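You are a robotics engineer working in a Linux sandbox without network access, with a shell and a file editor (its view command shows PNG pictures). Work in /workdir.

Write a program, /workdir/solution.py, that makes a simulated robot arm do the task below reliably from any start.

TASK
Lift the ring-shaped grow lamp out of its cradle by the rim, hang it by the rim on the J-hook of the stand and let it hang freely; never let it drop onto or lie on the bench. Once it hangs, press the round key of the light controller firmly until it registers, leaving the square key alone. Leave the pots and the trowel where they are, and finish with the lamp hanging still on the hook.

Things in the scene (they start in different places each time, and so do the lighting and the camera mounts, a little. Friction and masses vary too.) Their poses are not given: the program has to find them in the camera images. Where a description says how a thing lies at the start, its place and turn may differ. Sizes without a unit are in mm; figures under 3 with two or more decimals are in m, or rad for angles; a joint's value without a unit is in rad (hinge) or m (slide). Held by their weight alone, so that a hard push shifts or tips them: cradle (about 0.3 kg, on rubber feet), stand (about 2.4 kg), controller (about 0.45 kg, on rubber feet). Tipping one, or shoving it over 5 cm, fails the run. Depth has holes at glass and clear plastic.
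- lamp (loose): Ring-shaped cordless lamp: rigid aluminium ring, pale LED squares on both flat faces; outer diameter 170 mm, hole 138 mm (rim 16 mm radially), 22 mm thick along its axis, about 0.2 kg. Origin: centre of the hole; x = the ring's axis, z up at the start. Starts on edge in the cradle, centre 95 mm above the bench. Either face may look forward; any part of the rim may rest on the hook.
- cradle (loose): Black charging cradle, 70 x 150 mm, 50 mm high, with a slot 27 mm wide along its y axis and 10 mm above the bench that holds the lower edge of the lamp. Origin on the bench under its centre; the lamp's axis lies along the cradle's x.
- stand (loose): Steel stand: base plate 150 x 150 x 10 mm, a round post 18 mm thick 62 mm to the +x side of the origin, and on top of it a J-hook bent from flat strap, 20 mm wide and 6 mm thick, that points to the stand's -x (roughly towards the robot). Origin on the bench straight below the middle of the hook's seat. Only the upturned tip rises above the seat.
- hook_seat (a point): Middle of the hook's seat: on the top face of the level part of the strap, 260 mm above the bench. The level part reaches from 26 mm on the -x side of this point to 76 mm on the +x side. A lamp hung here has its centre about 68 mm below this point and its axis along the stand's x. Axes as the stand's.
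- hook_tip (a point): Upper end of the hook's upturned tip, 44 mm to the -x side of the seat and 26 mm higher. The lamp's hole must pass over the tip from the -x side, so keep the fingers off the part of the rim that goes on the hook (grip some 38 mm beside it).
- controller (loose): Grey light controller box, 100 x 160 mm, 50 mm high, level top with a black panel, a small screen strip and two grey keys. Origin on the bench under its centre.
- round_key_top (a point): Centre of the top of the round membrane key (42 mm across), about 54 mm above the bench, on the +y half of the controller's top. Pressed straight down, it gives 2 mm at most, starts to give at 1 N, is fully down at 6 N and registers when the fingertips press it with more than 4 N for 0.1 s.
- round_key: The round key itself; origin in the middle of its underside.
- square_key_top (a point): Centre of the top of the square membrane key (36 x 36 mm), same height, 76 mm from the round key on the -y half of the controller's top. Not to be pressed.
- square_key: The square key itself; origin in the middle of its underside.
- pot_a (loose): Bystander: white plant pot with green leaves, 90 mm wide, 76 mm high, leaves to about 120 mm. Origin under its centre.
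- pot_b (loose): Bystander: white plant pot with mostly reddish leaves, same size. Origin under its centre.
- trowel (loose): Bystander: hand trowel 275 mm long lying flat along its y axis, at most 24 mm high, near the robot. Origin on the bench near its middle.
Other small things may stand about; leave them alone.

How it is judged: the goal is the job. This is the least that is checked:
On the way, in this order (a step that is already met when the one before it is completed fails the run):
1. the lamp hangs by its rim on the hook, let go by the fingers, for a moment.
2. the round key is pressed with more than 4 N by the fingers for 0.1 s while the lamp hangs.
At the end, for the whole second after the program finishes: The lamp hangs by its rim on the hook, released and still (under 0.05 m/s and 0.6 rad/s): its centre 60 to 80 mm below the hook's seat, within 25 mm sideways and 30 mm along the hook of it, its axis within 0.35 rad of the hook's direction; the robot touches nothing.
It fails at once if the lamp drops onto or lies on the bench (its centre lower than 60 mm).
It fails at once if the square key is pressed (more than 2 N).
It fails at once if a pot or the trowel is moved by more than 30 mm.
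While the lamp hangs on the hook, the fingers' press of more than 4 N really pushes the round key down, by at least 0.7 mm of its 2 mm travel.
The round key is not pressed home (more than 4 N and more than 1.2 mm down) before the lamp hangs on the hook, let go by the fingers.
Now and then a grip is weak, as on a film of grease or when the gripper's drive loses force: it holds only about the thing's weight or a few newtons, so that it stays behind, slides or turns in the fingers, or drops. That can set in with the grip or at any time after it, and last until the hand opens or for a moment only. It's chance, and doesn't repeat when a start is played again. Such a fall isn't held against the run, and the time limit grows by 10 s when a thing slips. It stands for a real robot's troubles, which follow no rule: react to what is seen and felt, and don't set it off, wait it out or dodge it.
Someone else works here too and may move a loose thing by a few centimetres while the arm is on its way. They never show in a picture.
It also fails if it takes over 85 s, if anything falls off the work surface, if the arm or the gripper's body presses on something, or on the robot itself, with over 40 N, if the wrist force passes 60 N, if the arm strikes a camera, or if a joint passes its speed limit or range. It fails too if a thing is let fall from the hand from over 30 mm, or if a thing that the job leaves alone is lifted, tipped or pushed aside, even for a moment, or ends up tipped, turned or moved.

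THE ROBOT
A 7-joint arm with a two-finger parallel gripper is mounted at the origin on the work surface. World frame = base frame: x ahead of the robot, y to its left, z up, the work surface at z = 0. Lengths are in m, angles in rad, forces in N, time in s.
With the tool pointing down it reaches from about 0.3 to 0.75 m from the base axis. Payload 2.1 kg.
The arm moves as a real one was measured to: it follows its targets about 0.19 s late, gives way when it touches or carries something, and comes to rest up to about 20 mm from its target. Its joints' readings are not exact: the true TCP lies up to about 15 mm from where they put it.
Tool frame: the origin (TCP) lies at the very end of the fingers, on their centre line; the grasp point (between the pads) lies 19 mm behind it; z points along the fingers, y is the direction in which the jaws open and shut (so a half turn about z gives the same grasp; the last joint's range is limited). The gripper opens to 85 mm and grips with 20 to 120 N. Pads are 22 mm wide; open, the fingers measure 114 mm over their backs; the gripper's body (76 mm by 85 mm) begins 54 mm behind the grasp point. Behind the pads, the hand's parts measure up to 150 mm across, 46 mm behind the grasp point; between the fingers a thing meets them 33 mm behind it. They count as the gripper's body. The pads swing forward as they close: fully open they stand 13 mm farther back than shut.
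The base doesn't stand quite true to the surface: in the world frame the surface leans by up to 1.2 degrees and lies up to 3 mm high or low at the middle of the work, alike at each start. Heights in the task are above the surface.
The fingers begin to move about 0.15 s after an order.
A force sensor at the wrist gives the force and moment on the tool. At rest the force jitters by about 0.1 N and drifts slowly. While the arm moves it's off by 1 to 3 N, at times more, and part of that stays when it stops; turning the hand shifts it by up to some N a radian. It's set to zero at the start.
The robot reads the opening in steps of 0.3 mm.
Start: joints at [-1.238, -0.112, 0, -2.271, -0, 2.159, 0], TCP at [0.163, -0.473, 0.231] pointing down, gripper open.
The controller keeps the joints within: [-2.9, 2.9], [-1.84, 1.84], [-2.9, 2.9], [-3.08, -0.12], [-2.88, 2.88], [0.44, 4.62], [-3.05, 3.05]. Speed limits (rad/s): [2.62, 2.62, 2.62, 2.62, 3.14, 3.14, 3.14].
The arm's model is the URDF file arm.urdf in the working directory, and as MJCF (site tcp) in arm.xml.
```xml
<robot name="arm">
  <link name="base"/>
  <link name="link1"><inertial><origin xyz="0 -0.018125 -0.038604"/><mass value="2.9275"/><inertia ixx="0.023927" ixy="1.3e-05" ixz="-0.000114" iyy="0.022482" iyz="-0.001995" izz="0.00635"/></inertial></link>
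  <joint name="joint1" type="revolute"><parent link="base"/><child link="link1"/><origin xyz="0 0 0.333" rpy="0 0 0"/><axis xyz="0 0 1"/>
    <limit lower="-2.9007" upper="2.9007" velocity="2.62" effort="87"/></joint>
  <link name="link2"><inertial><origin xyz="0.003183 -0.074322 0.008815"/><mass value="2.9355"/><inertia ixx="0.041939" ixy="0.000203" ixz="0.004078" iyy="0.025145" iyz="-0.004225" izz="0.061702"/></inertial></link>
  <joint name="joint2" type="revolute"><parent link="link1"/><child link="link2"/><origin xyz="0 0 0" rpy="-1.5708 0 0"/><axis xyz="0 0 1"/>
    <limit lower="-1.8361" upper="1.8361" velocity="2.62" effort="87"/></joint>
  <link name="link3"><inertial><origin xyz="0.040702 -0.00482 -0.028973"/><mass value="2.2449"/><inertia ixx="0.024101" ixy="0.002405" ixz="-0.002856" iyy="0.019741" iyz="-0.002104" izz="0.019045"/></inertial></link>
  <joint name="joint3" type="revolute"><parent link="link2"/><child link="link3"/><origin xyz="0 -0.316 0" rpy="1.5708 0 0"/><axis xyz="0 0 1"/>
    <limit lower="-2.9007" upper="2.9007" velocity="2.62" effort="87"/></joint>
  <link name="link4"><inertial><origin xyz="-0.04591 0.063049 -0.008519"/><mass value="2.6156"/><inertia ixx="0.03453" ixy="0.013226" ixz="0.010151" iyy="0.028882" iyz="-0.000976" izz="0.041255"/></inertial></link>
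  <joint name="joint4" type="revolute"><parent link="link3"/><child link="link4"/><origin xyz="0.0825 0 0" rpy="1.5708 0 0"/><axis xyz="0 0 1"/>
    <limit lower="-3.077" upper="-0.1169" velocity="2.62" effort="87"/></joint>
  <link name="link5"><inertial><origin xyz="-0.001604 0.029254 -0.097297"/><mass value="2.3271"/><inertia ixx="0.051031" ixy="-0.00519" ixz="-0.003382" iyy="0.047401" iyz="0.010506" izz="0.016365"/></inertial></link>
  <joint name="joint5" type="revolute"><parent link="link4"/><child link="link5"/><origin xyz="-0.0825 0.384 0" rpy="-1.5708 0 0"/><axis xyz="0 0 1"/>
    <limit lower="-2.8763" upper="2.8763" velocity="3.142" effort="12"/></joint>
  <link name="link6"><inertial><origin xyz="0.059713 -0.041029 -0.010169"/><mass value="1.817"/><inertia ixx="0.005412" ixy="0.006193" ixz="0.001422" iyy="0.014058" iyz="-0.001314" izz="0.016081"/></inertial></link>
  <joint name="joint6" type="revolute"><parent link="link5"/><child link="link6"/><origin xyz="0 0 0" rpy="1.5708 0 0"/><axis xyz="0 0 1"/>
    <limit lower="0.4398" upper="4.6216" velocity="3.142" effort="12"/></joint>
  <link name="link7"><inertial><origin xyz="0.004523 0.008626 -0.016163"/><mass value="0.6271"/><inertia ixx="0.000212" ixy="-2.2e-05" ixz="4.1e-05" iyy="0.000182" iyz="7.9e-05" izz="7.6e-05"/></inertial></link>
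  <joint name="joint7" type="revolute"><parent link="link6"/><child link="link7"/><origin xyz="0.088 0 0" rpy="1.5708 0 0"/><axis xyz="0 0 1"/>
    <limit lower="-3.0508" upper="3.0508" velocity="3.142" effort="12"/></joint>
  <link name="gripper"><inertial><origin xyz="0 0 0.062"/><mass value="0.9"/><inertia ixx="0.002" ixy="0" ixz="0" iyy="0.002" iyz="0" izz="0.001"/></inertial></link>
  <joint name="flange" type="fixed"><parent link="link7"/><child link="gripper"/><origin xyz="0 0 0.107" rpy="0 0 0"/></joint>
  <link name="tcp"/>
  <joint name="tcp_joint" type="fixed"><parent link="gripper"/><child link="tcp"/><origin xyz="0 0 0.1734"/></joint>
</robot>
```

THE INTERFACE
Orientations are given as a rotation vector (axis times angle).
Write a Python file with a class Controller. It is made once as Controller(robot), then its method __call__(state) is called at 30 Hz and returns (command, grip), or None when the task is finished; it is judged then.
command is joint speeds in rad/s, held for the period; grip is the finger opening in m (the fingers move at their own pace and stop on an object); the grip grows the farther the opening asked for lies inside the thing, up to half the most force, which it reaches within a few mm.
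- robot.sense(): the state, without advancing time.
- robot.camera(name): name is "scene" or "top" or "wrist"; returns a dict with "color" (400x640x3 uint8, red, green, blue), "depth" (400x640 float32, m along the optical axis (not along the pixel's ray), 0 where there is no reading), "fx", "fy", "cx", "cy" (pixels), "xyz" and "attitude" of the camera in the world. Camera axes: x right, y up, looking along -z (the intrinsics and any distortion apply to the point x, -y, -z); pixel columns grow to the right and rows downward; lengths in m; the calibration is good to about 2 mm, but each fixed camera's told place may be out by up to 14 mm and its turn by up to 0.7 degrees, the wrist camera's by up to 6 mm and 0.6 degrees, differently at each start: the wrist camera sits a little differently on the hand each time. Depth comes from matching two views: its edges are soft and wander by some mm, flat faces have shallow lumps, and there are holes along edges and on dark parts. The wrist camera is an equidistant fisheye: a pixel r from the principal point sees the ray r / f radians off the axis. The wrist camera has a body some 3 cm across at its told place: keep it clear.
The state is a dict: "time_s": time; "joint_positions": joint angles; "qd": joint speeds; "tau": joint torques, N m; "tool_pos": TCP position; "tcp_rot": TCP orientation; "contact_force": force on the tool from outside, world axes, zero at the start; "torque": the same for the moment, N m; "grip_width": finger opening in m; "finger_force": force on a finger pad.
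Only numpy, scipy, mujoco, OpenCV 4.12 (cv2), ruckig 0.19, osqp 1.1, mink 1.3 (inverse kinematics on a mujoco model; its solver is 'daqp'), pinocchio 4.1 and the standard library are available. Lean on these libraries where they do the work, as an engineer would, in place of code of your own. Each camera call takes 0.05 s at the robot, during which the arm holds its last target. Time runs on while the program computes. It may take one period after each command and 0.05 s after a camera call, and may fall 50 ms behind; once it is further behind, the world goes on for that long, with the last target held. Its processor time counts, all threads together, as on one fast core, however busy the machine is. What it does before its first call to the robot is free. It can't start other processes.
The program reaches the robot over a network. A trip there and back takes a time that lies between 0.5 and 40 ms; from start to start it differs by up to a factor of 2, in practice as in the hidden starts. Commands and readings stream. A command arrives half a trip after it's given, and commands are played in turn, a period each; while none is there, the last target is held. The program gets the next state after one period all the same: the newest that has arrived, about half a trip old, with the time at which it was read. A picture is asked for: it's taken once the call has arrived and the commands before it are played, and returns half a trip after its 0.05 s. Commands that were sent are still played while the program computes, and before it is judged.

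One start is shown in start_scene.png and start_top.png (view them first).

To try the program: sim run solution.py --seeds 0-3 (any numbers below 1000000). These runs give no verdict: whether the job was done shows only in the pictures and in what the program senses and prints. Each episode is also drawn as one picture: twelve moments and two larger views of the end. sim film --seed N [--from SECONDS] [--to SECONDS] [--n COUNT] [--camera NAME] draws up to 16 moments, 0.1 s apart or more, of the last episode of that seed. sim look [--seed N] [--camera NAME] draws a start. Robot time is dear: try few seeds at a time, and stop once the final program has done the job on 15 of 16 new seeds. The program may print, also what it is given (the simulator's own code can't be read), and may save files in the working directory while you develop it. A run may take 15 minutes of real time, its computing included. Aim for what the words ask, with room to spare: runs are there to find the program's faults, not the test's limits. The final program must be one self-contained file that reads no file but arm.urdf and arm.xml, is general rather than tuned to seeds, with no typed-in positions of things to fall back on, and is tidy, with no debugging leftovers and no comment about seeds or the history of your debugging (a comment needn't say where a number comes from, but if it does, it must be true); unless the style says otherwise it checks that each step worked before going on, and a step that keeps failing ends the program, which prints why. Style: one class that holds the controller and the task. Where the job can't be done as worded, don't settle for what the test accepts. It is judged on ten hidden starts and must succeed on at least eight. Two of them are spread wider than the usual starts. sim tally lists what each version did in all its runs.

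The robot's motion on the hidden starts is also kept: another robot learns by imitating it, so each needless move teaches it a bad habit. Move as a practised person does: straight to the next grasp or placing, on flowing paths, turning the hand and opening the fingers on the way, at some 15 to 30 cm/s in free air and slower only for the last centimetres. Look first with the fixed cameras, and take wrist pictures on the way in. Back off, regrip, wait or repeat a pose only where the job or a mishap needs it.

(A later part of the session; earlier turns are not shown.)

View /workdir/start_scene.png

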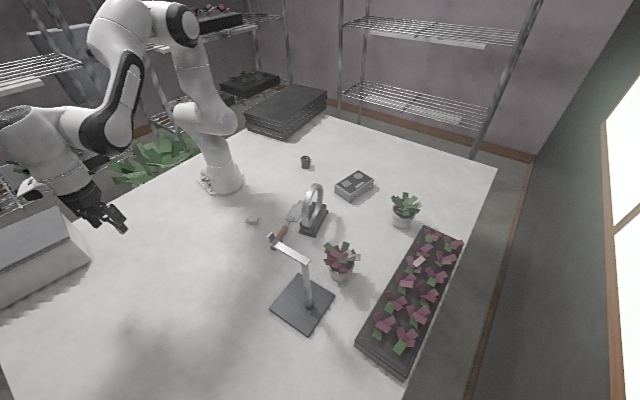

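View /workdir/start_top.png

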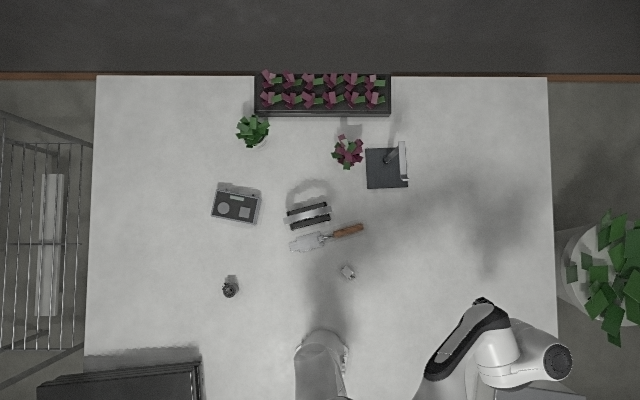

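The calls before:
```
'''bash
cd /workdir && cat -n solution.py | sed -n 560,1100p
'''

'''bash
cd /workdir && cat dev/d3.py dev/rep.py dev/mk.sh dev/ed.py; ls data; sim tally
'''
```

```text
   560	        things, costs = self.obstacles(), []
   561	        for option in options:
   562	            self.lamp, self.hold, self.rolls = option
   563	            grasp = self.lamp @ self.hold
   564	            descent = to_coords(grasp) + np.outer([0, 0.05, 0.1], [0, 0, 1, 0, 0, 0])
   565	            cramped = max(0, 0.015 - self.room(descent, things).min())
   566	            low = max(0, (self.lamp - grasp)[:3, 3] @ self.up) if self.lying else 0
   567	            costs.append(400 * cramped + 100 * low
   568	                         + min(self.hang_cost(roll, grasp) for roll in self.rolls))
   569	        self.lamp, self.hold, self.rolls = options[np.argmin(costs)]
   570	
   571	    def choose_roll(self):
   572	        self.roll = min(self.rolls, key=self.hang_cost)
   573	
   574	    def hang_cost(self, roll, *before):
   575	        """The effort of hanging the lamp at this roll; less if the camera can see the seat."""
   576	        seated = self.at_hook(0, 0.05, roll)
   577	        seat_hidden = local(seated, self.hook[:3, 3] + 0.05 * self.up)[0] > 0
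   578	        front = self.at_hook(-THREAD_FROM, THREAD_RISE, roll if self.lying else 0.0)
   579	        return self.effort([*before, front, seated]) + 0.4 * seat_hidden
   580	
   581	    def choose_press_direction(self):
   582	        """The direction of the tool's x axis that needs the least turn and leaves room."""
   583	        things, start = self.obstacles(), self.motion.current_position[5]
   584	
   585	        def cost(direction):
   586	            coords = to_coords(frame(self.key[:3, 3], direction, -self.up))
   587	            descent = coords + np.outer([0, 0.05, 0.1], [0, 0, 1, 0, 0, 0])
   588	            wrist_turn = abs(coords[5] - np.arctan2(coords[1], coords[0]))
   589	            return (abs(coords[5] - start) + 10 * max(0, wrist_turn - 2.5)
   590	                    + 60 * max(0, 0.03 - self.room(descent, things).min()))
   591	
   592	        angles = start + np.linspace(-np.pi, np.pi, 16, endpoint=False)
   593	        return min((np.array([np.cos(a), np.sin(a), 0]) for a in angles), key=cost)
   594	
   595	    def effort(self, poses):
   596	        """Joint travel through the poses, plus penalties for missing them or nearing a limit."""
   597	        arm = self.trial_arm
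   598	        arm.update(self.arm.q)
   599	        coords, cost = np.array(self.motion.current_position), 0.0
   600	        for pose in poses:
   601	            start, goal = arm.q.copy(), to_coords(pose)
   602	            for share in (0.25, 0.5, 0.75, 1, 1, 1):
   603	                self.reach(arm, coords + share * (goal - coords), 1.0)
   604	            coords = goal
   605	            spare = np.minimum(arm.q - self.joint_range[:, 0], self.joint_range[:, 1] - arm.q)
   606	            cost += (np.linalg.norm((arm.q - start) * [1, 1, 1, 1, 1, 1, 0.5])
   607	                     + 100 * np.linalg.norm(self.tcp_task.compute_error(arm))
   608	                     + 10 * np.maximum(0.35 - spare, 0).sum() + 5 * max(0, arm.q[3] + 1.0))
   609	        return cost
   610	
   611	    def obstacles(self, sunk=0.0):
   612	        """A search tree of points on the stand, the hanging lamp and the clutter."""
   613	        post = np.linspace([POST_X, 0, -SEAT_HEIGHT], [POST_X, 0, -0.01], 14)
   614	        strap = np.linspace([-0.03, 0, 0], [HOOK_BACK, 0, 0], 7)
   615	        parts = [post, strap, [[HOOK_FRONT, 0, 0.02]]]
   616	        if self.hung:
   617	            parts.append(ring_points(24) - [0, 0, HANG_DEPTH])
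   618	        return cKDTree(np.vstack([apply(self.hook, np.vstack(parts)),
   619	                                  self.clutter - sunk * self.up]))
   620	
   621	    def room(self, path, things):
   622	        """The gap between the things and the hand, with its load, at each point of the path."""
   623	        spheres = HAND
   624	        if self.carrying:
   625	            rim = local(self.hold, ring_points(16))
   626	            spheres = np.vstack([HAND, np.column_stack([rim, np.full(len(rim), 0.014)])])
   627	        centres = np.einsum('nij,sj->nsi', to_rotation(path), spheres[:, :3]) + path[:, None, :3]
   628	        distance = things.query(centres, distance_upper_bound=0.15)[0]
   629	        return (np.minimum(distance, 0.15) - spheres[:, 3] - 0.01).min(axis=1)
   630	
   631	    def detour(self, goal):
   632	        """The via point of the shortest clear way to the goal, or None if the straight one is."""
   633	        things = self.obstacles(sunk=MARGIN / 2)       # heights are surer than places
   634	        start, end = np.array(self.motion.current_position), to_coords(goal)
   635	        start += 0.25 * np.array(self.motion.current_velocity)
   636	        share = np.linspace(0, 1, 12)[:, None]
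   637	        first, last = np.minimum(self.room(np.array([start, end]), things) - 0.004, MARGIN)
   638	
   639	        def shortfall(via):
   640	            path = np.vstack([start + share * (via - start), via + share * (end - via)])
   641	            wanted = np.minimum(first + 0.3 * np.linalg.norm((path - start)[:, :3], axis=1),
   642	                                last + 0.3 * np.linalg.norm((path - end)[:, :3], axis=1))
   643	            return (np.minimum(wanted, MARGIN) - self.room(path, things)).max()
   644	
   645	        if shortfall((start + end) / 2) < 0.005:
   646	            return None
   647	        back = -self.hook[:3, 0]
   648	        vias = [start + part * (end - start) + np.r_[size * way, 0, 0, 0]
   649	                for part in (0.15, 0.4, 0.6, 0.85) for size in (0.03, 0.06, 0.1, 0.15, 0.2)
   650	                for way in (self.up, back, unit(self.up + back))]
   651	        vias.sort(key=lambda via: sum(np.linalg.norm((via - point)[:3]) for point in (start, end)))
   652	        shortfalls = []
   653	        for via in vias:
   654	            shortfalls.append(shortfall(via))
   655	            if shortfalls[-1] < 0:
   656	                break
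   657	        return to_pose(vias[np.argmin(shortfalls)])
   658	
   659	    # ------------------------------------------------------------------ moves
   660	
   661	    def transit(self, goal, watch=None):
   662	        """Cross free air to goal(), round the stand if need be."""
   663	        via = self.detour(goal())
   664	        if via is not None:
   665	            yield from self.go(lambda: via, FAST, watch, self.lamp_lost, flow=True)
   666	        yield from self.go(goal, FAST, watch, self.lamp_lost, flow=True)
   667	
   668	    def approach(self, goal, standoff, watch, early=0.3):
   669	        """Close in on goal(), lining up afresh if it jumps; False after a bump or a slip."""
   670	        bumped, recent = self.felt(BUMP_FORCE), deque([goal()], maxlen=2)
   671	
   672	        def jumped():
   673	            recent.append(goal())
   674	            return apart(*recent) > 0.022
   675	
   676	        def lined_up():
   677	            return to_pose(0.75 * to_coords(standoff()) + 0.25 * to_coords(goal()))
   678	
   679	        for _ in range(ATTEMPTS):
   680	            if not (yield from self.go(goal, NEAR, watch, lambda: bumped() or jumped(),
   681	                                       early=early)):
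   682	                return True
   683	            if bumped() or (yield from self.go(lined_up, NEAR, watch, bumped, flow=True)):
   684	                break
   685	            recent.append(goal())
   686	        self.brake()
   687	        return False
   688	
   689	    def touch(self, goal, watch, beyond, force):
   690	        """Come down on goal(), slowing to a creep, and go on until something pushes back.
   691	
   692	        Returns the force reading from before the touch, or None if nothing was met.
   693	        """
   694	        rest, looked = np.mean(self.forces, axis=0), False
   695	        while not self.lamp_lost():
   696	            gap = (self.tool - goal())[:3, 3] @ self.up
   697	            if self.push(rest) @ self.up > force + np.clip(100 * (gap - 0.01), 0, 2.5):
   698	                self.halt()
   699	                return rest
   700	            if gap > 0.035:
   701	                rest = np.mean(self.forces, axis=0)
   702	            self.trimming = gap > 0.003 and self.push(rest) @ self.up < 2
   703	            left = self.motion.current_position[:3] - goal()[:3, 3]
   704	            aside = np.linalg.norm(np.cross(left, self.up))
   705	            height = 0.008 if aside > 0.004 else -beyond
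   706	            self.aim(shift(*height * self.up) @ goal(),
   707	                     np.clip(2.6 * max(left @ self.up, aside), CREEP, NEAR))
   708	            if self.trajectory.duration < DT:
   709	                break
   710	            if gap < 0.057 and not looked:
   711	                looked = True
   712	                yield from self.glance(self.see[watch])
   713	            else:
   714	                yield
   715	        self.halt()
   716	        return None
   717	
   718	    def go(self, goal, speed, watch=None, until=None, flow=False, early=0.0):
   719	        """Head for goal() while watching a thing; True if until() cuts the move short.
   720	
   721	        The move hands over to the next one `early` seconds before it would end or, with flow,
   722	        where it would have to start braking, so that the corner is rounded.
   723	        """
   724	        motion = self.motion
   725	        while True:
   726	            self.aim(goal(), speed)
   727	            if until and until():
   728	                return True
   729	            left = np.array(motion.target_position) - motion.current_position
   730	            pace = np.linalg.norm(motion.current_velocity[:3])
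   731	            braking = pace * (pace / ACCELERATION + ACCELERATION / JERK) / 2
   732	            if self.trajectory.duration < early + DT or (
   733	                    flow and np.linalg.norm(left[:3]) < braking + 0.008
   734	                    and np.linalg.norm(left[3:]) < 0.45):
   735	                return False
   736	            if watch and self.worth_a_look(watch):
   737	                yield from self.glance(self.see[watch])
   738	            else:
   739	                yield
   740	
   741	    def glance(self, see):
   742	        """Take a wrist picture. The target is held meanwhile, so run ahead before and after."""
   743	        self.hurry = 3
   744	        while self.hurry:
   745	            yield
   746	        see(self.picture('wrist'))
   747	        self.looked, self.hurry = self.now, 3
   748	
   749	    def wait(self, seconds, until=None):
   750	        end = self.now + seconds
   751	        while self.now < end and not (until and until()):
   752	            yield
   753	
   754	    def aim(self, pose, speed):
   755	        goal = to_coords(pose)
   756	        way = abs(goal - self.motion.current_position)[:3] + 1e-6
   757	        self.motion.target_position = goal
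   758	        self.motion.max_velocity = [speed * unit(way).max()] * 3 + [0.9, 0.9, 1.5]
   759	        self.plan()
   760	
   761	    def plan(self):
   762	        """Plan the reference to its goal; the axes arrive together unless round-off forbids."""
   763	        try:
   764	            self.motion.synchronization = ruckig.Synchronization.Time
   765	            self.planner.calculate(self.motion, self.trajectory)
   766	        except ruckig.RuckigError:
   767	            self.motion.synchronization = ruckig.Synchronization.No
   768	            self.planner.calculate(self.motion, self.trajectory)
   769	
   770	    def brake(self):
   771	        """Bring the reference to rest in a short way."""
   772	        self.motion.target_position = (np.array(self.motion.current_position)
   773	                                       + 0.1 * np.array(self.motion.current_velocity))
   774	        self.motion.current_velocity = 0.5 * np.array(self.motion.current_velocity)
   775	
   776	    def halt(self):
   777	        self.motion.current_velocity = self.motion.current_acceleration = [0.0] * 6
   778	        self.motion.target_position = self.motion.current_position
   779	
   780	    def reach(self, arm, coords, seconds):
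   781	        """Move the model arm one inverse-kinematics step towards the pose."""
   782	        rotation = mink.SO3.from_matrix(to_rotation(coords))
   783	        self.tcp_task.set_target(mink.SE3.from_rotation_and_translation(rotation, coords[:3]))
   784	        speeds = mink.solve_ik(arm, [self.tcp_task, self.elbow_task], seconds, 'daqp',
   785	                               damping=1e-4, limits=self.limits)
   786	        arm.integrate_inplace(speeds, seconds)
   787	
   788	    def joint_speeds(self):
   789	        """Advance the reference and return the speeds that take the arm's target to it."""
   790	        motion, step = self.motion, DT * (1.35 if self.hurry else 1)
   791	        self.plan()
   792	        motion.current_position, motion.current_velocity, motion.current_acceleration = \
   793	            np.round(self.trajectory.at_time(min(step, self.trajectory.duration)), 9)
   794	        self.history.append(np.r_[self.now, self.arm.q])
   795	        for _ in range(2):
   796	            self.reach(self.arm, np.array(motion.current_position), step / 2)
   797	        if self.trimming:
   798	            # The lag is only roughly known, so the error counts for less the faster the arm goes.
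   799	            past = np.array(self.history).T
   800	            due = np.array([np.interp(self.now - LAG, past[0], joint) for joint in past[1:]])
   801	            gain = TRIM_GAIN / (1 + (np.linalg.norm(self.state['qd']) / 0.5) ** 2)
   802	            self.trim += gain * DT * (due - self.state['joint_positions'])
   803	            self.trim = np.clip(self.trim, -0.06, 0.06)
   804	        target = np.clip(self.arm.q + self.trim, *(self.joint_range + [0.1, -0.1]).T)
   805	        speeds = np.clip((target - self.target) / DT, -2.4, 2.4)
   806	        self.target += speeds * DT
   807	        self.hurry = max(0, self.hurry - 1)
   808	        return speeds
   809	
   810	    # ------------------------------------------------------------------ seeing
   811	
   812	    def picture(self, name):
   813	        """A picture as a grid of world points, with their heights above the bench."""
   814	        shot = self.robot.camera(name)
   815	        wrist, depth = name == 'wrist', shot['depth']
   816	        step = 2 if wrist else 1
   817	        if name not in self.rays:
   818	            row, column = np.mgrid[:depth.shape[0]:step, :depth.shape[1]:step]
   819	            x, y = (column - shot['cx']) / shot['fx'], (shot['cy'] - row) / shot['fy']
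   820	            angle = np.hypot(x, y) + 1e-9
   821	            stretch = np.tan(angle) / angle if wrist else 1.0
   822	            self.rays[name] = np.dstack([x * stretch, y * stretch, -np.ones_like(x)])
   823	        view = SimpleNamespace(shot=shot, wrist=wrist, noise=0.0015 if wrist else 0.003,
< truncated lines 265-272 >
...p.linalg.inv(view.camera) @ self.tool
   832	            view.tool = view.camera @ self.mount
   833	            view.camera[:3, 3] -= view.tool[:3, :3] @ self.mount_error
   834	        elif name == 'top':
   835	            view.camera[:3, 3] -= self.top_error
   836	        view.solid = off_edges[::step, ::step]
   837	        view.valid = valid if name == 'top' else view.solid
   838	        view.points = apply(view.camera, self.rays[name] * depth[::step, ::step, None])
   839	        x, y, z = np.moveaxis(local(view.tool, view.points), -1, 0)
   840	        view.hand = view.valid & (abs(x) < 0.022 - 0.15 * z) & (abs(y) < 0.085) & (z < 0.006)
   841	        view.valid, view.solid = view.valid & ~view.hand, view.solid & ~view.hand
   842	
   843	        sample = view.points[::4, ::4][view.valid[::4, ::4]]
   844	        sample = sample[(abs(sample[:, 0] - 0.48) < 0.35) & (abs(sample[:, 1]) < 0.65)]
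   845	        terms = np.column_stack([sample[:, :2], np.ones(len(sample))])
   846	        view.bench = np.zeros(3)
   847	        for gate in (0.035, 0.015, 4 * view.noise, 2 * view.noise):
   848	            flat = abs(sample[:, 2] - terms @ view.bench) < gate
   849	            if flat.sum() > 50:
   850	                view.bench = np.linalg.lstsq(terms[flat], sample[flat, 2], rcond=None)[0]
   851	        view.up = unit(np.r_[-view.bench[:2], 1])
   852	        view.height = view.points @ np.r_[-view.bench[:2], 1] - view.bench[2]
   853	        if not wrist:
   854	            # The bench lies nearer to z = 0 than a fixed camera's told pose would have it.
   855	            sunk = view.bench @ [0.55, 0, 1]
   856	            view.points[..., 2] -= sunk
   857	            view.camera[2, 3] -= sunk
   858	            view.bench[2] -= sunk
   859	        return view
   860	
   861	    def survey(self):
   862	        """Find the things with the fixed cameras."""
   863	        self.calibrate_wrist()
   864	        for name in ('top', 'top', 'scene', 'scene'):
   865	            view = self.picture(name)
   866	            x, y = view.points[..., 0], view.points[..., 1]
   867	            if self.scenery is None:
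   868	                raised = view.solid & (view.height > 0.009) & (view.height < 0.3)
   869	                raised &= (abs(x - 0.45) < 0.5) & (abs(y) < 0.8)
   870	                self.scenery = voxels(np.dstack([x, y, view.height])[raised], 0.01)
   871	            view.valid &= (x > 0.15) & (np.hypot(x, y) < 0.9)
   872	            self.up = view.up
   873	            for thing, see in self.see.items():
   874	                if getattr(self, thing) is None:
   875	                    see(view)
   876	            missing = [thing for thing in self.see if getattr(self, thing) is None]
   877	            if not missing:
   878	                break
   879	        else:
   880	            raise RuntimeError(f"the fixed cameras do not show the {' or the '.join(missing)}")
   881	        from_lamp = np.linalg.norm(self.scenery[:, :2] - self.lamp[:2, 3], axis=1)
   882	        self.scenery = self.scenery[(from_lamp > 0.1) | (self.scenery[:, 2] < 0.055)]
   883	        self.note_clutter(view)
   884	        self.lamp_at_start = self.lamp[:3, 3]
   885	
   886	    def review(self):
   887	        """Look again for things that were moved, the top camera now set right by the lamp."""
   888	        if self.lamp_at_start is not None:
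   889	            error = (self.lamp_at_start - self.lamp[:3, 3]) * [1, 1, 0]
   890	            self.top_error = error / max(1, np.linalg.norm(error) / 0.035)
   891	            self.hook, self.key = (shift(*-self.top_error) @ pose for pose in (self.hook, self.key))
   892	            self.scenery -= self.top_error
   893	            self.clutter -= self.top_error
   894	            self.lamp_at_start = None
   895	        view = self.picture('top')
   896	        self.see_hook(view)
   897	        self.see_key(view)
   898	
   899	    def calibrate_wrist(self):
   900	        """Measure the error in the wrist camera's told place from where it sees the open pads."""
   901	        view = self.picture('wrist')
   902	        points = local(view.tool, view.points[view.hand])
   903	        points = points[(abs(points[:, 0]) < 0.025) & (abs(points[:, 2] + 0.032) < 0.014)]
   904	        pads = [points[abs(points[:, 1] - side * FULL_OPENING / 2) < 0.009] for side in (1, -1)]
   905	        if min(map(len, pads)) < 20:
   906	            return
   907	        self.mount_error[0] = np.mean([np.percentile(p[:, 0], 5) for p in pads]) + PAD_HALF_WIDTH
   908	        self.mount_error[1] = np.mean([np.median(p[:, 1]) for p in pads])
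   909	        x, y, z = (local(view.tool, view.points[view.hand]) - self.mount_error).T
   910	        faces = (abs(x) < 0.01) & (abs(abs(y) - FULL_OPENING / 2) < 0.002) & (z > -0.05)
   911	        if faces.sum() > 50:
   912	            self.mount_error[2] = np.percentile(z[faces], 98) - PAD_SEEN_TO
   913	
   914	    def note_clutter(self, view):
   915	        """Keep the points of things, but the lamp, that stand high enough to be in the way."""
   916	        lowest = 0.012 if self.lying else 0.07
   917	        mask = view.valid & view.solid & (view.height > lowest) & (view.height < 0.14)
   918	        points = voxels(view.points[mask], 0.012)
   919	        points = points[ring_distance(points, self.lamp[:3, 3], self.lamp[:3, 0]) > 0.012]
   920	        if not self.lying:
   921	            points = points[np.linalg.norm(points - self.lamp[:3, 3], axis=1) > 0.11]
   922	        tall = self.scenery[(self.scenery[:, 2] > 0.07) & (self.scenery[:, 2] < 0.14)]
   923	        self.clutter = np.vstack([points, tall[np.linalg.norm(
   924	            tall[:, :2] - self.hook[:2, 3], axis=1) > 0.1]])
   925	
   926	    def see_lamp(self, view):
   927	        """Place the lamp that is to be picked up."""
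   928	        if self.lying:
   929	            lamp, share = fit_ring(view, self.lamp, 0.025, lowest=0.008)
   930	            if share > 0.35:
   931	                self.lamp, self.up = lamp, view.up
   932	            return
   933	        lamp = self.standing_lamp(view)
   934	        if lamp is not None:
   935	            flipped = self.lamp is not None and lamp[:3, 0] @ self.lamp[:3, 0] < 0
   936	            self.lamp, self.up = lamp @ turn(z=np.pi * flipped), view.up
   937	
   938	    def standing_lamp(self, view):
   939	        """The lamp if it stands on edge, found by the arc of its top."""
   940	        for arc in blobs(view, abs(view.height - 0.168) < 0.026, 60):
   941	            centre, along, length, width = outline(arc)
   942	            if 0.08 < length < 0.18 and width < 0.05:
   943	                centre = np.r_[centre, np.percentile(arc[:, 2], 90) - RIM_RADIUS - RIM_HALF_WIDTH]
   944	                guess = ring_frame(centre, unit(np.cross(along, view.up)), view.up)
   945	                lamp, share = fit_ring(view, guess, 0.02, lowest=0.06)
   946	                if share > 0.2:
   947	                    # A fixed camera sees too little of the faces to tell whether the lamp leans.
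   948	                    return (ring_frame if view.wrist else frame)(lamp[:3, 3], lamp[:3, 0], view.up)
   949	        return None
   950	
   951	    def search_lamp(self, view):
   952	        """The lamp wherever it is: on the hook, on edge, or among points that were not there."""
   953	        lamp, share = fit_ring(view, self.hook @ shift(z=-HANG_DEPTH), 0.03, lowest=0.13)
   954	        if share > 0.2:
   955	            return lamp
   956	        lamp = self.standing_lamp(view)
   957	        if lamp is not None:
   958	            return lamp
   959	        x, y = view.points[..., 0], view.points[..., 1]
   960	        mask = view.valid & (view.height > 0.012) & (view.height < 0.19)
   961	        mask &= (x > 0) & (abs(np.hypot(x, y) - 0.52) < 0.36)
   962	        points = view.points[mask]
   963	        squashed = [1, 1, 2.5]
   964	        old = cKDTree(self.scenery * squashed).query(
   965	            np.column_stack([points[:, :2], view.height[mask]]) * squashed,
   966	            distance_upper_bound=0.022)[0] < 1
   967	        fits = [fit_ring(view, guess, 0.012, lowest=0.008)
   968	                for guess in ring_guesses(thin(voxels(points[~old], 0.006), 1000), 3)]
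   969	        lamp, share = max(fits, key=lambda fit: fit[1], default=(None, 0))
   970	        return lamp if share > 0.55 else None
   971	
   972	    def see_held_lamp(self, view):
   973	        """Measure how the lamp sits in the fingers."""
   974	        pinch = view.tool @ shift(z=-0.015)
   975	        self.lamp = view.tool @ np.linalg.inv(self.hold)
   976	        for angle in (0, 0.4, -0.4):
   977	            guess = pinch @ turn(y=angle) @ np.linalg.inv(pinch) @ self.lamp
   978	            found, share = fit_ring(view, guess, 0.02, lowest=0.055)
   979	            if share > 0.15:
   980	                centre, axis = found[:3, 3], (found if self.lying else self.lamp)[:3, 0]
   981	                self.lamp = ring_frame(centre, axis, pinch[:3, 3] - centre)
   982	                self.hold = np.linalg.inv(self.lamp) @ view.tool
   983	                return
   984	
   985	    def see_hanging_lamp(self, view):
   986	        """Check that the lamp has stayed on the seat without the fingers."""
   987	        lamp, share = fit_ring(view, self.lamp, 0.012, lowest=0.09)
   988	        self.hung = share > 0.15 and self.on_seat(lamp, 0.025, 0.014)
   989	
   990	    def see_hook(self, view):
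   991	        """Place the hook's seat from both ends of the strap or, if one is hidden, from the post."""
   992	        stand = view.valid & (abs(view.height - 0.2) < 0.1)
   993	        if self.hook is not None:
   994	            stand &= np.linalg.norm((view.points - self.hook[:3, 3])[..., :2], axis=-1) < 0.15
   995	        if view.wrist:
   996	            # Once the roll has begun the hold is kept, or the hand would chase a turning lamp.
   997	            if self.lying or view.tool[:3, 2] @ view.up < -0.98:
   998	                self.see_held_lamp(view)
   999	            lamp = view.tool @ np.linalg.inv(self.hold)
  1000	            stand[stand] = ring_distance(view.points[stand], lamp[:3, 3], lamp[:3, 0]) > 0.007
  1001	        patches = blobs(view, stand & (view.height > SEAT_HEIGHT - 0.006 - view.noise), 25)
  1002	        if view.wrist:
  1003	            patches = [np.vstack(patches[:count]) for count in range(len(patches), 0, -1)]
  1004	        for strap in patches:
  1005	            centre, along, length, width = outline(strap)
  1006	            if (abs(length - HOOK_BACK + HOOK_FRONT) > 0.005 + 4 * view.noise
  1007	                    or abs(width - 0.02) > 0.001 + 5 * view.noise):
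  1008	                continue
  1009	            if along[:2] @ (unit(centre) + [1, 0]) < 0:
  1010	                along = -along
  1011	            pose = frame(np.r_[centre, strap[0, 2]], along, view.up)
  1012	            x, y, z = local(pose, strap).T
  1013	            slope, middle = np.polyfit(x, y, 1)
  1014	            seat = (x.min() + x.max() - HOOK_FRONT - HOOK_BACK) / 2
  1015	            self.hook = pose @ shift(y=middle) @ turn(z=slope) \
  1016	                @ shift(seat, 0, np.median(z[x > seat - 0.02]))
  1017	            self.up = view.up
  1018	            return
  1019	        if view.wrist:
  1020	            self.see_post(view, view.points[stand & (abs(view.height - 0.195) < 0.05)])
  1021	
  1022	    def see_post(self, view, points):
  1023	        """Shift the hook to where the near face of the post shows among the points."""
  1024	        offsets = local(self.hook, points)[:, :2] - [POST_X, 0]
  1025	        offsets = offsets[np.linalg.norm(offsets, axis=1) < 0.06]
  1026	        if len(offsets) < 60:
  1027	            return
  1028	        face = np.median(offsets, axis=0)
  1029	        if np.percentile(np.linalg.norm(offsets - face, axis=1), 80) > 1.2 * POST_RADIUS:
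  1030	            return
  1031	        away = unit([POST_X, 0] + face - local(self.hook, view.camera[:3, 3])[:2])
  1032	        hook = self.hook @ shift(*face + 0.85 * POST_RADIUS * away)
  1033	        hook[2, 3] = view.bench @ np.r_[hook[:2, 3], 1] + SEAT_HEIGHT
  1034	        self.hook = hook
  1035	
  1036	    def see_key(self, view):
  1037	        """Place the round key by matching the panel's pattern on a box of the controller's size."""
  1038	        mask = abs(view.height - KEY_HEIGHT + 0.002) < 0.003 + 2 * view.noise
  1039	        places = []
  1040	        if self.key is not None:
  1041	            mask &= np.linalg.norm(view.points - self.key[:3, 3], axis=-1) < 0.22
  1042	            places.append(((self.key @ shift(-KEY_X, -KEY_Y))[:2, 3], self.key[:3, 0]))
  1043	        for top in blobs(view, mask & (cv2.medianBlur(np.uint8(mask), 5) > 0), 300):
  1044	            centre, along, length, width = outline(top)
  1045	            if 0.12 < length < 0.19 and 0.085 < width < 0.125:
  1046	                places += [(centre, side * np.cross(along, view.up)) for side in (1, -1)]
  1047	        cell, search = 0.002, 22
  1048	        y, x = np.mgrid[-36:37, -21:22] * cell
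  1049	        pattern = np.float32((np.hypot(x - KEY_X, y - KEY_Y) < KEY_RADIUS)
  1050	                             | (np.maximum(abs(x - KEY_X), abs(y + KEY_Y)) < 0.018)
  1051	                             | ((abs(x - 0.033) < 0.006) & (abs(y) < 0.025)))
  1052	        y, x = np.mgrid[-36 - search:37 + search, -21 - search:22 + search] * cell
  1053	        shot, best = view.shot, 0.62
  1054	        grey = np.float32(cv2.cvtColor(shot['color'], cv2.COLOR_RGB2GRAY))
  1055	        open_view = cv2.resize(1 - cv2.dilate(np.float32(view.hand), np.ones((7, 7))),
  1056	                               grey.shape[::-1])
  1057	        for centre, across in places:
  1058	            pose = frame(np.r_[centre, view.bench @ np.r_[centre, 1] + KEY_HEIGHT], across, view.up)
  1059	            u, v, w = np.moveaxis(local(view.camera, apply(pose, np.dstack([x, y, 0 * x]))), -1, 0)
  1060	            off_axis = np.hypot(u, v) + 1e-9
  1061	            scale = np.arctan2(off_axis, -w) / off_axis if view.wrist else -1 / w
  1062	            pixels = np.float32(np.dstack([shot['cx'] + shot['fx'] * u * scale,
  1063	                                           shot['cy'] - shot['fy'] * v * scale]))
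  1064	            panel = cv2.remap(grey, pixels, None, cv2.INTER_LINEAR)
  1065	            seen = np.floor(cv2.remap(open_view, pixels, None, cv2.INTER_NEAREST))
  1066	            _, score, _, (column, row) = cv2.minMaxLoc(match_pattern(panel, seen, pattern))
  1067	            if score > best:
  1068	                best, self.up = score, view.up
  1069	                self.key = pose @ shift((column - search) * cell + KEY_X,
  1070	                                        (row - search) * cell + KEY_Y)
  1071	                if view.wrist:
  1072	                    self.key_seen = self.now
```

```text
from rep import *
import glob
sc_=[];mm=cv2.minMaxLoc
def spy(m):
    r=mm(m);sc_.append(round(r[1],2));return r
cv2.minMaxLoc=spy
for k in range(12):
    d=pickle.load(open(f'data/cap{k}.pkl','rb'));o=[]
    for cam in('top','scene'):
        c=S.Controller(Rb(dict(d,top=d[cam])));sc_.clear()
        if cam=='scene':
            c.robot=Rb(d);p=c.picture;c.picture=lambda n:p('scene' if n=='top' else n)
        r=c(d['state']);o.append([None if x is None else x[:3,3] for x in(c.lamp,c.hook,c.key)]+[list(sc_)])
    print(k,[None if b is None else round(float(np.linalg.norm(a-b))*1e3) for a,b in zip(o[0][:3],o[1][:3])],o[0][3],o[1][3])
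mx=[]
for k in (1,2,3,4,6,7,8,9,10,13):
    c,view,log,pics,ev=load(k);o=[]
    for e0,e in zip(ev,ev[1:]):
        if e[1]=='see_key' and pics[e[2]][1]=='wrist':
            c.key=e0[4]['key'];sc_.clear();c.see_key(view(e[2]));o.append(list(sc_))
    F=np.array([l['contact_force'] for l in log]);m=0
    for i,l in enumerate(log):
        a=lambda l:any(p.startswith('approach') for p in l['ph'])
        if a(l):
            if not a(log[i-1]): rest=F[i-7:i+1].mean(0)
            m=max(m,np.linalg.norm(F[i-1:i+1].mean(0)-rest))
    print(k,'bump %.1f'%m,o)
from ld import ld
from off import *
import cv2
def load(k):
    log,pics,ev,mount,me=ld(k)
    d={};c=S.Controller(Rb(d));c.mount=mount;c.mount_error=me;c.now=0
    def view(i):
        d[pics[i][1]]=[pics[i][2]];l=min(log,key=lambda l:abs(l['time_s']-pics[i][0]));c.tool=S.shift(*l['tool_pos'])@S.turn(*l['tcp_rot']);return c.picture(pics[i][1])
    return c,view,log,pics,ev
def sc(a,b,k=3000,W=600,H=450):
    im=np.full((H,W,3),255,np.uint8)
    for g in np.arange(-.1,.101,.01):
        cv2.line(im,(int(W/2+g*k),0),(int(W/2+g*k),H),(225 if abs(g)>1e-6 else 120,)*3);cv2.line(im,(0,int(H/3+g*k)),(W,int(H/3+g*k)),(225 if abs(g)>1e-6 else 120,)*3)
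    x=(W/2+a*k).astype(int);y=(H/3-b*k).astype(int);m=(x>=0)&(x<W)&(y>=0)&(y<H);im[y[m],x[m]]=0;im[:,0]=im[0]=(0,0,255);return im
if __name__=='__main__':
  rows=[]
  for k,i in((2,15),(1,12),(4,15)):
    c,view,log,pics,ev=load(k);H=[e for e in ev if e[2]==i][-1][4]['hook'];r=[]
    for j in(i,i+1):
        v=view(j);P=S.local(H,v.points[v.valid]);P=P[np.linalg.norm(P,axis=1)<.12];r.append(sc(P[:,1],P[:,2]));print(v.up,H[:3,2])
    r.append(sc(P[:,0],P[:,1]));rows.append(np.hstack(r))
  cv2.imwrite('dev/o.png',np.vstack(rows))
cat solution.py dev/tail.py $1 > dev/logged.py
class Ed:
    def __init__(s,fn='solution.py'): s.fn=fn;s.s=open(fn).read()
    def rep(s,a,b):
        assert a in s.s,a
        s.s=s.s.replace(a,b)
    def cut(s,a,b,new):
        i=s.s.index(a);j=s.s.index(b,i);s.s=s.s[:i]+new+s.s[j:]
    def save(s): open(s.fn,'w').write(s.s)
cap0.pkl
cap1.pkl
cap10.pkl
cap11.pkl
cap2.pkl
cap3.pkl
cap4.pkl
cap5.pkl
cap6.pkl
cap7.pkl
cap8.pkl
cap9.pkl
hover0.pkl
run0.pkl
run1.pkl
run10.pkl
run11.pkl
run12.pkl
run13.pkl
run14.pkl
run15.pkl
run16.pkl
run17.pkl
run2.pkl
run3.pkl
run4.pkl
run5.pkl
run6.pkl
run7.pkl
run8.pkl
run9.pkl
versions 1-2: 13 runs
version 3, dev/logged.py: 1 runs, on seeds 0; peak wrist force 11 N, highest fall 0 mm, largest shift of a thing to be left alone 0 mm
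version 4, dev/logged.py: 4 runs, on seeds 1-4; peak wrist force 11 N, highest fall 0 mm, largest shift of a thing to be left alone 1 mm
version 5, dev/logged.py: 4 runs, on seeds 4-7; peak wrist force 10 N, highest fall 0 mm, largest shift of a thing to be left alone 3 mm
version 6, dev/inj_a.py: 1 runs, on seeds 5; peak wrist force 10 N, highest fall 0 mm, largest shift of a thing to be left alone 0 mm
version 7, dev/inj_b.py: 1 runs, on seeds 6; peak wrist force 9 N, highest fall 107 mm, largest shift of a thing to be left alone 0 mm
version 8, dev/inj_c.py: 1 runs, on seeds 7; peak wrist force 3 N, highest fall 107 mm, largest shift of a thing to be left alone 52 mm
version 9, dev/inj_c.py: 1 runs, on seeds 6; peak wrist force 9 N, highest fall 139 mm, largest shift of a thing to be left alone 0 mm
version 10, dev/inj_c.py: 1 runs, on seeds 6; peak wrist force 10 N, highest fall 0 mm, largest shift of a thing to be left alone 0 mm
version 11, dev/inj_d.py: 1 runs, on seeds 6; peak wrist force 14 N, highest fall 0 mm, largest shift of a thing to be left alone 0 mm
version 12, dev/inj_e.py: 1 runs, on seeds 8; peak wrist force 10 N, highest fall 40 mm, largest shift of a thing to be left alone 0 mm
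version 13, solution.py as it stands: 4 runs, on seeds 100-103; peak wrist force 10 N, highest fall 0 mm, largest shift of a thing to be left alone 1 mm
version 14, dev/logged.py: 2 runs, on seeds 100,103; peak wrist force 10 N, highest fall 0 mm, largest shift of a thing to be left alone 2 mm
```

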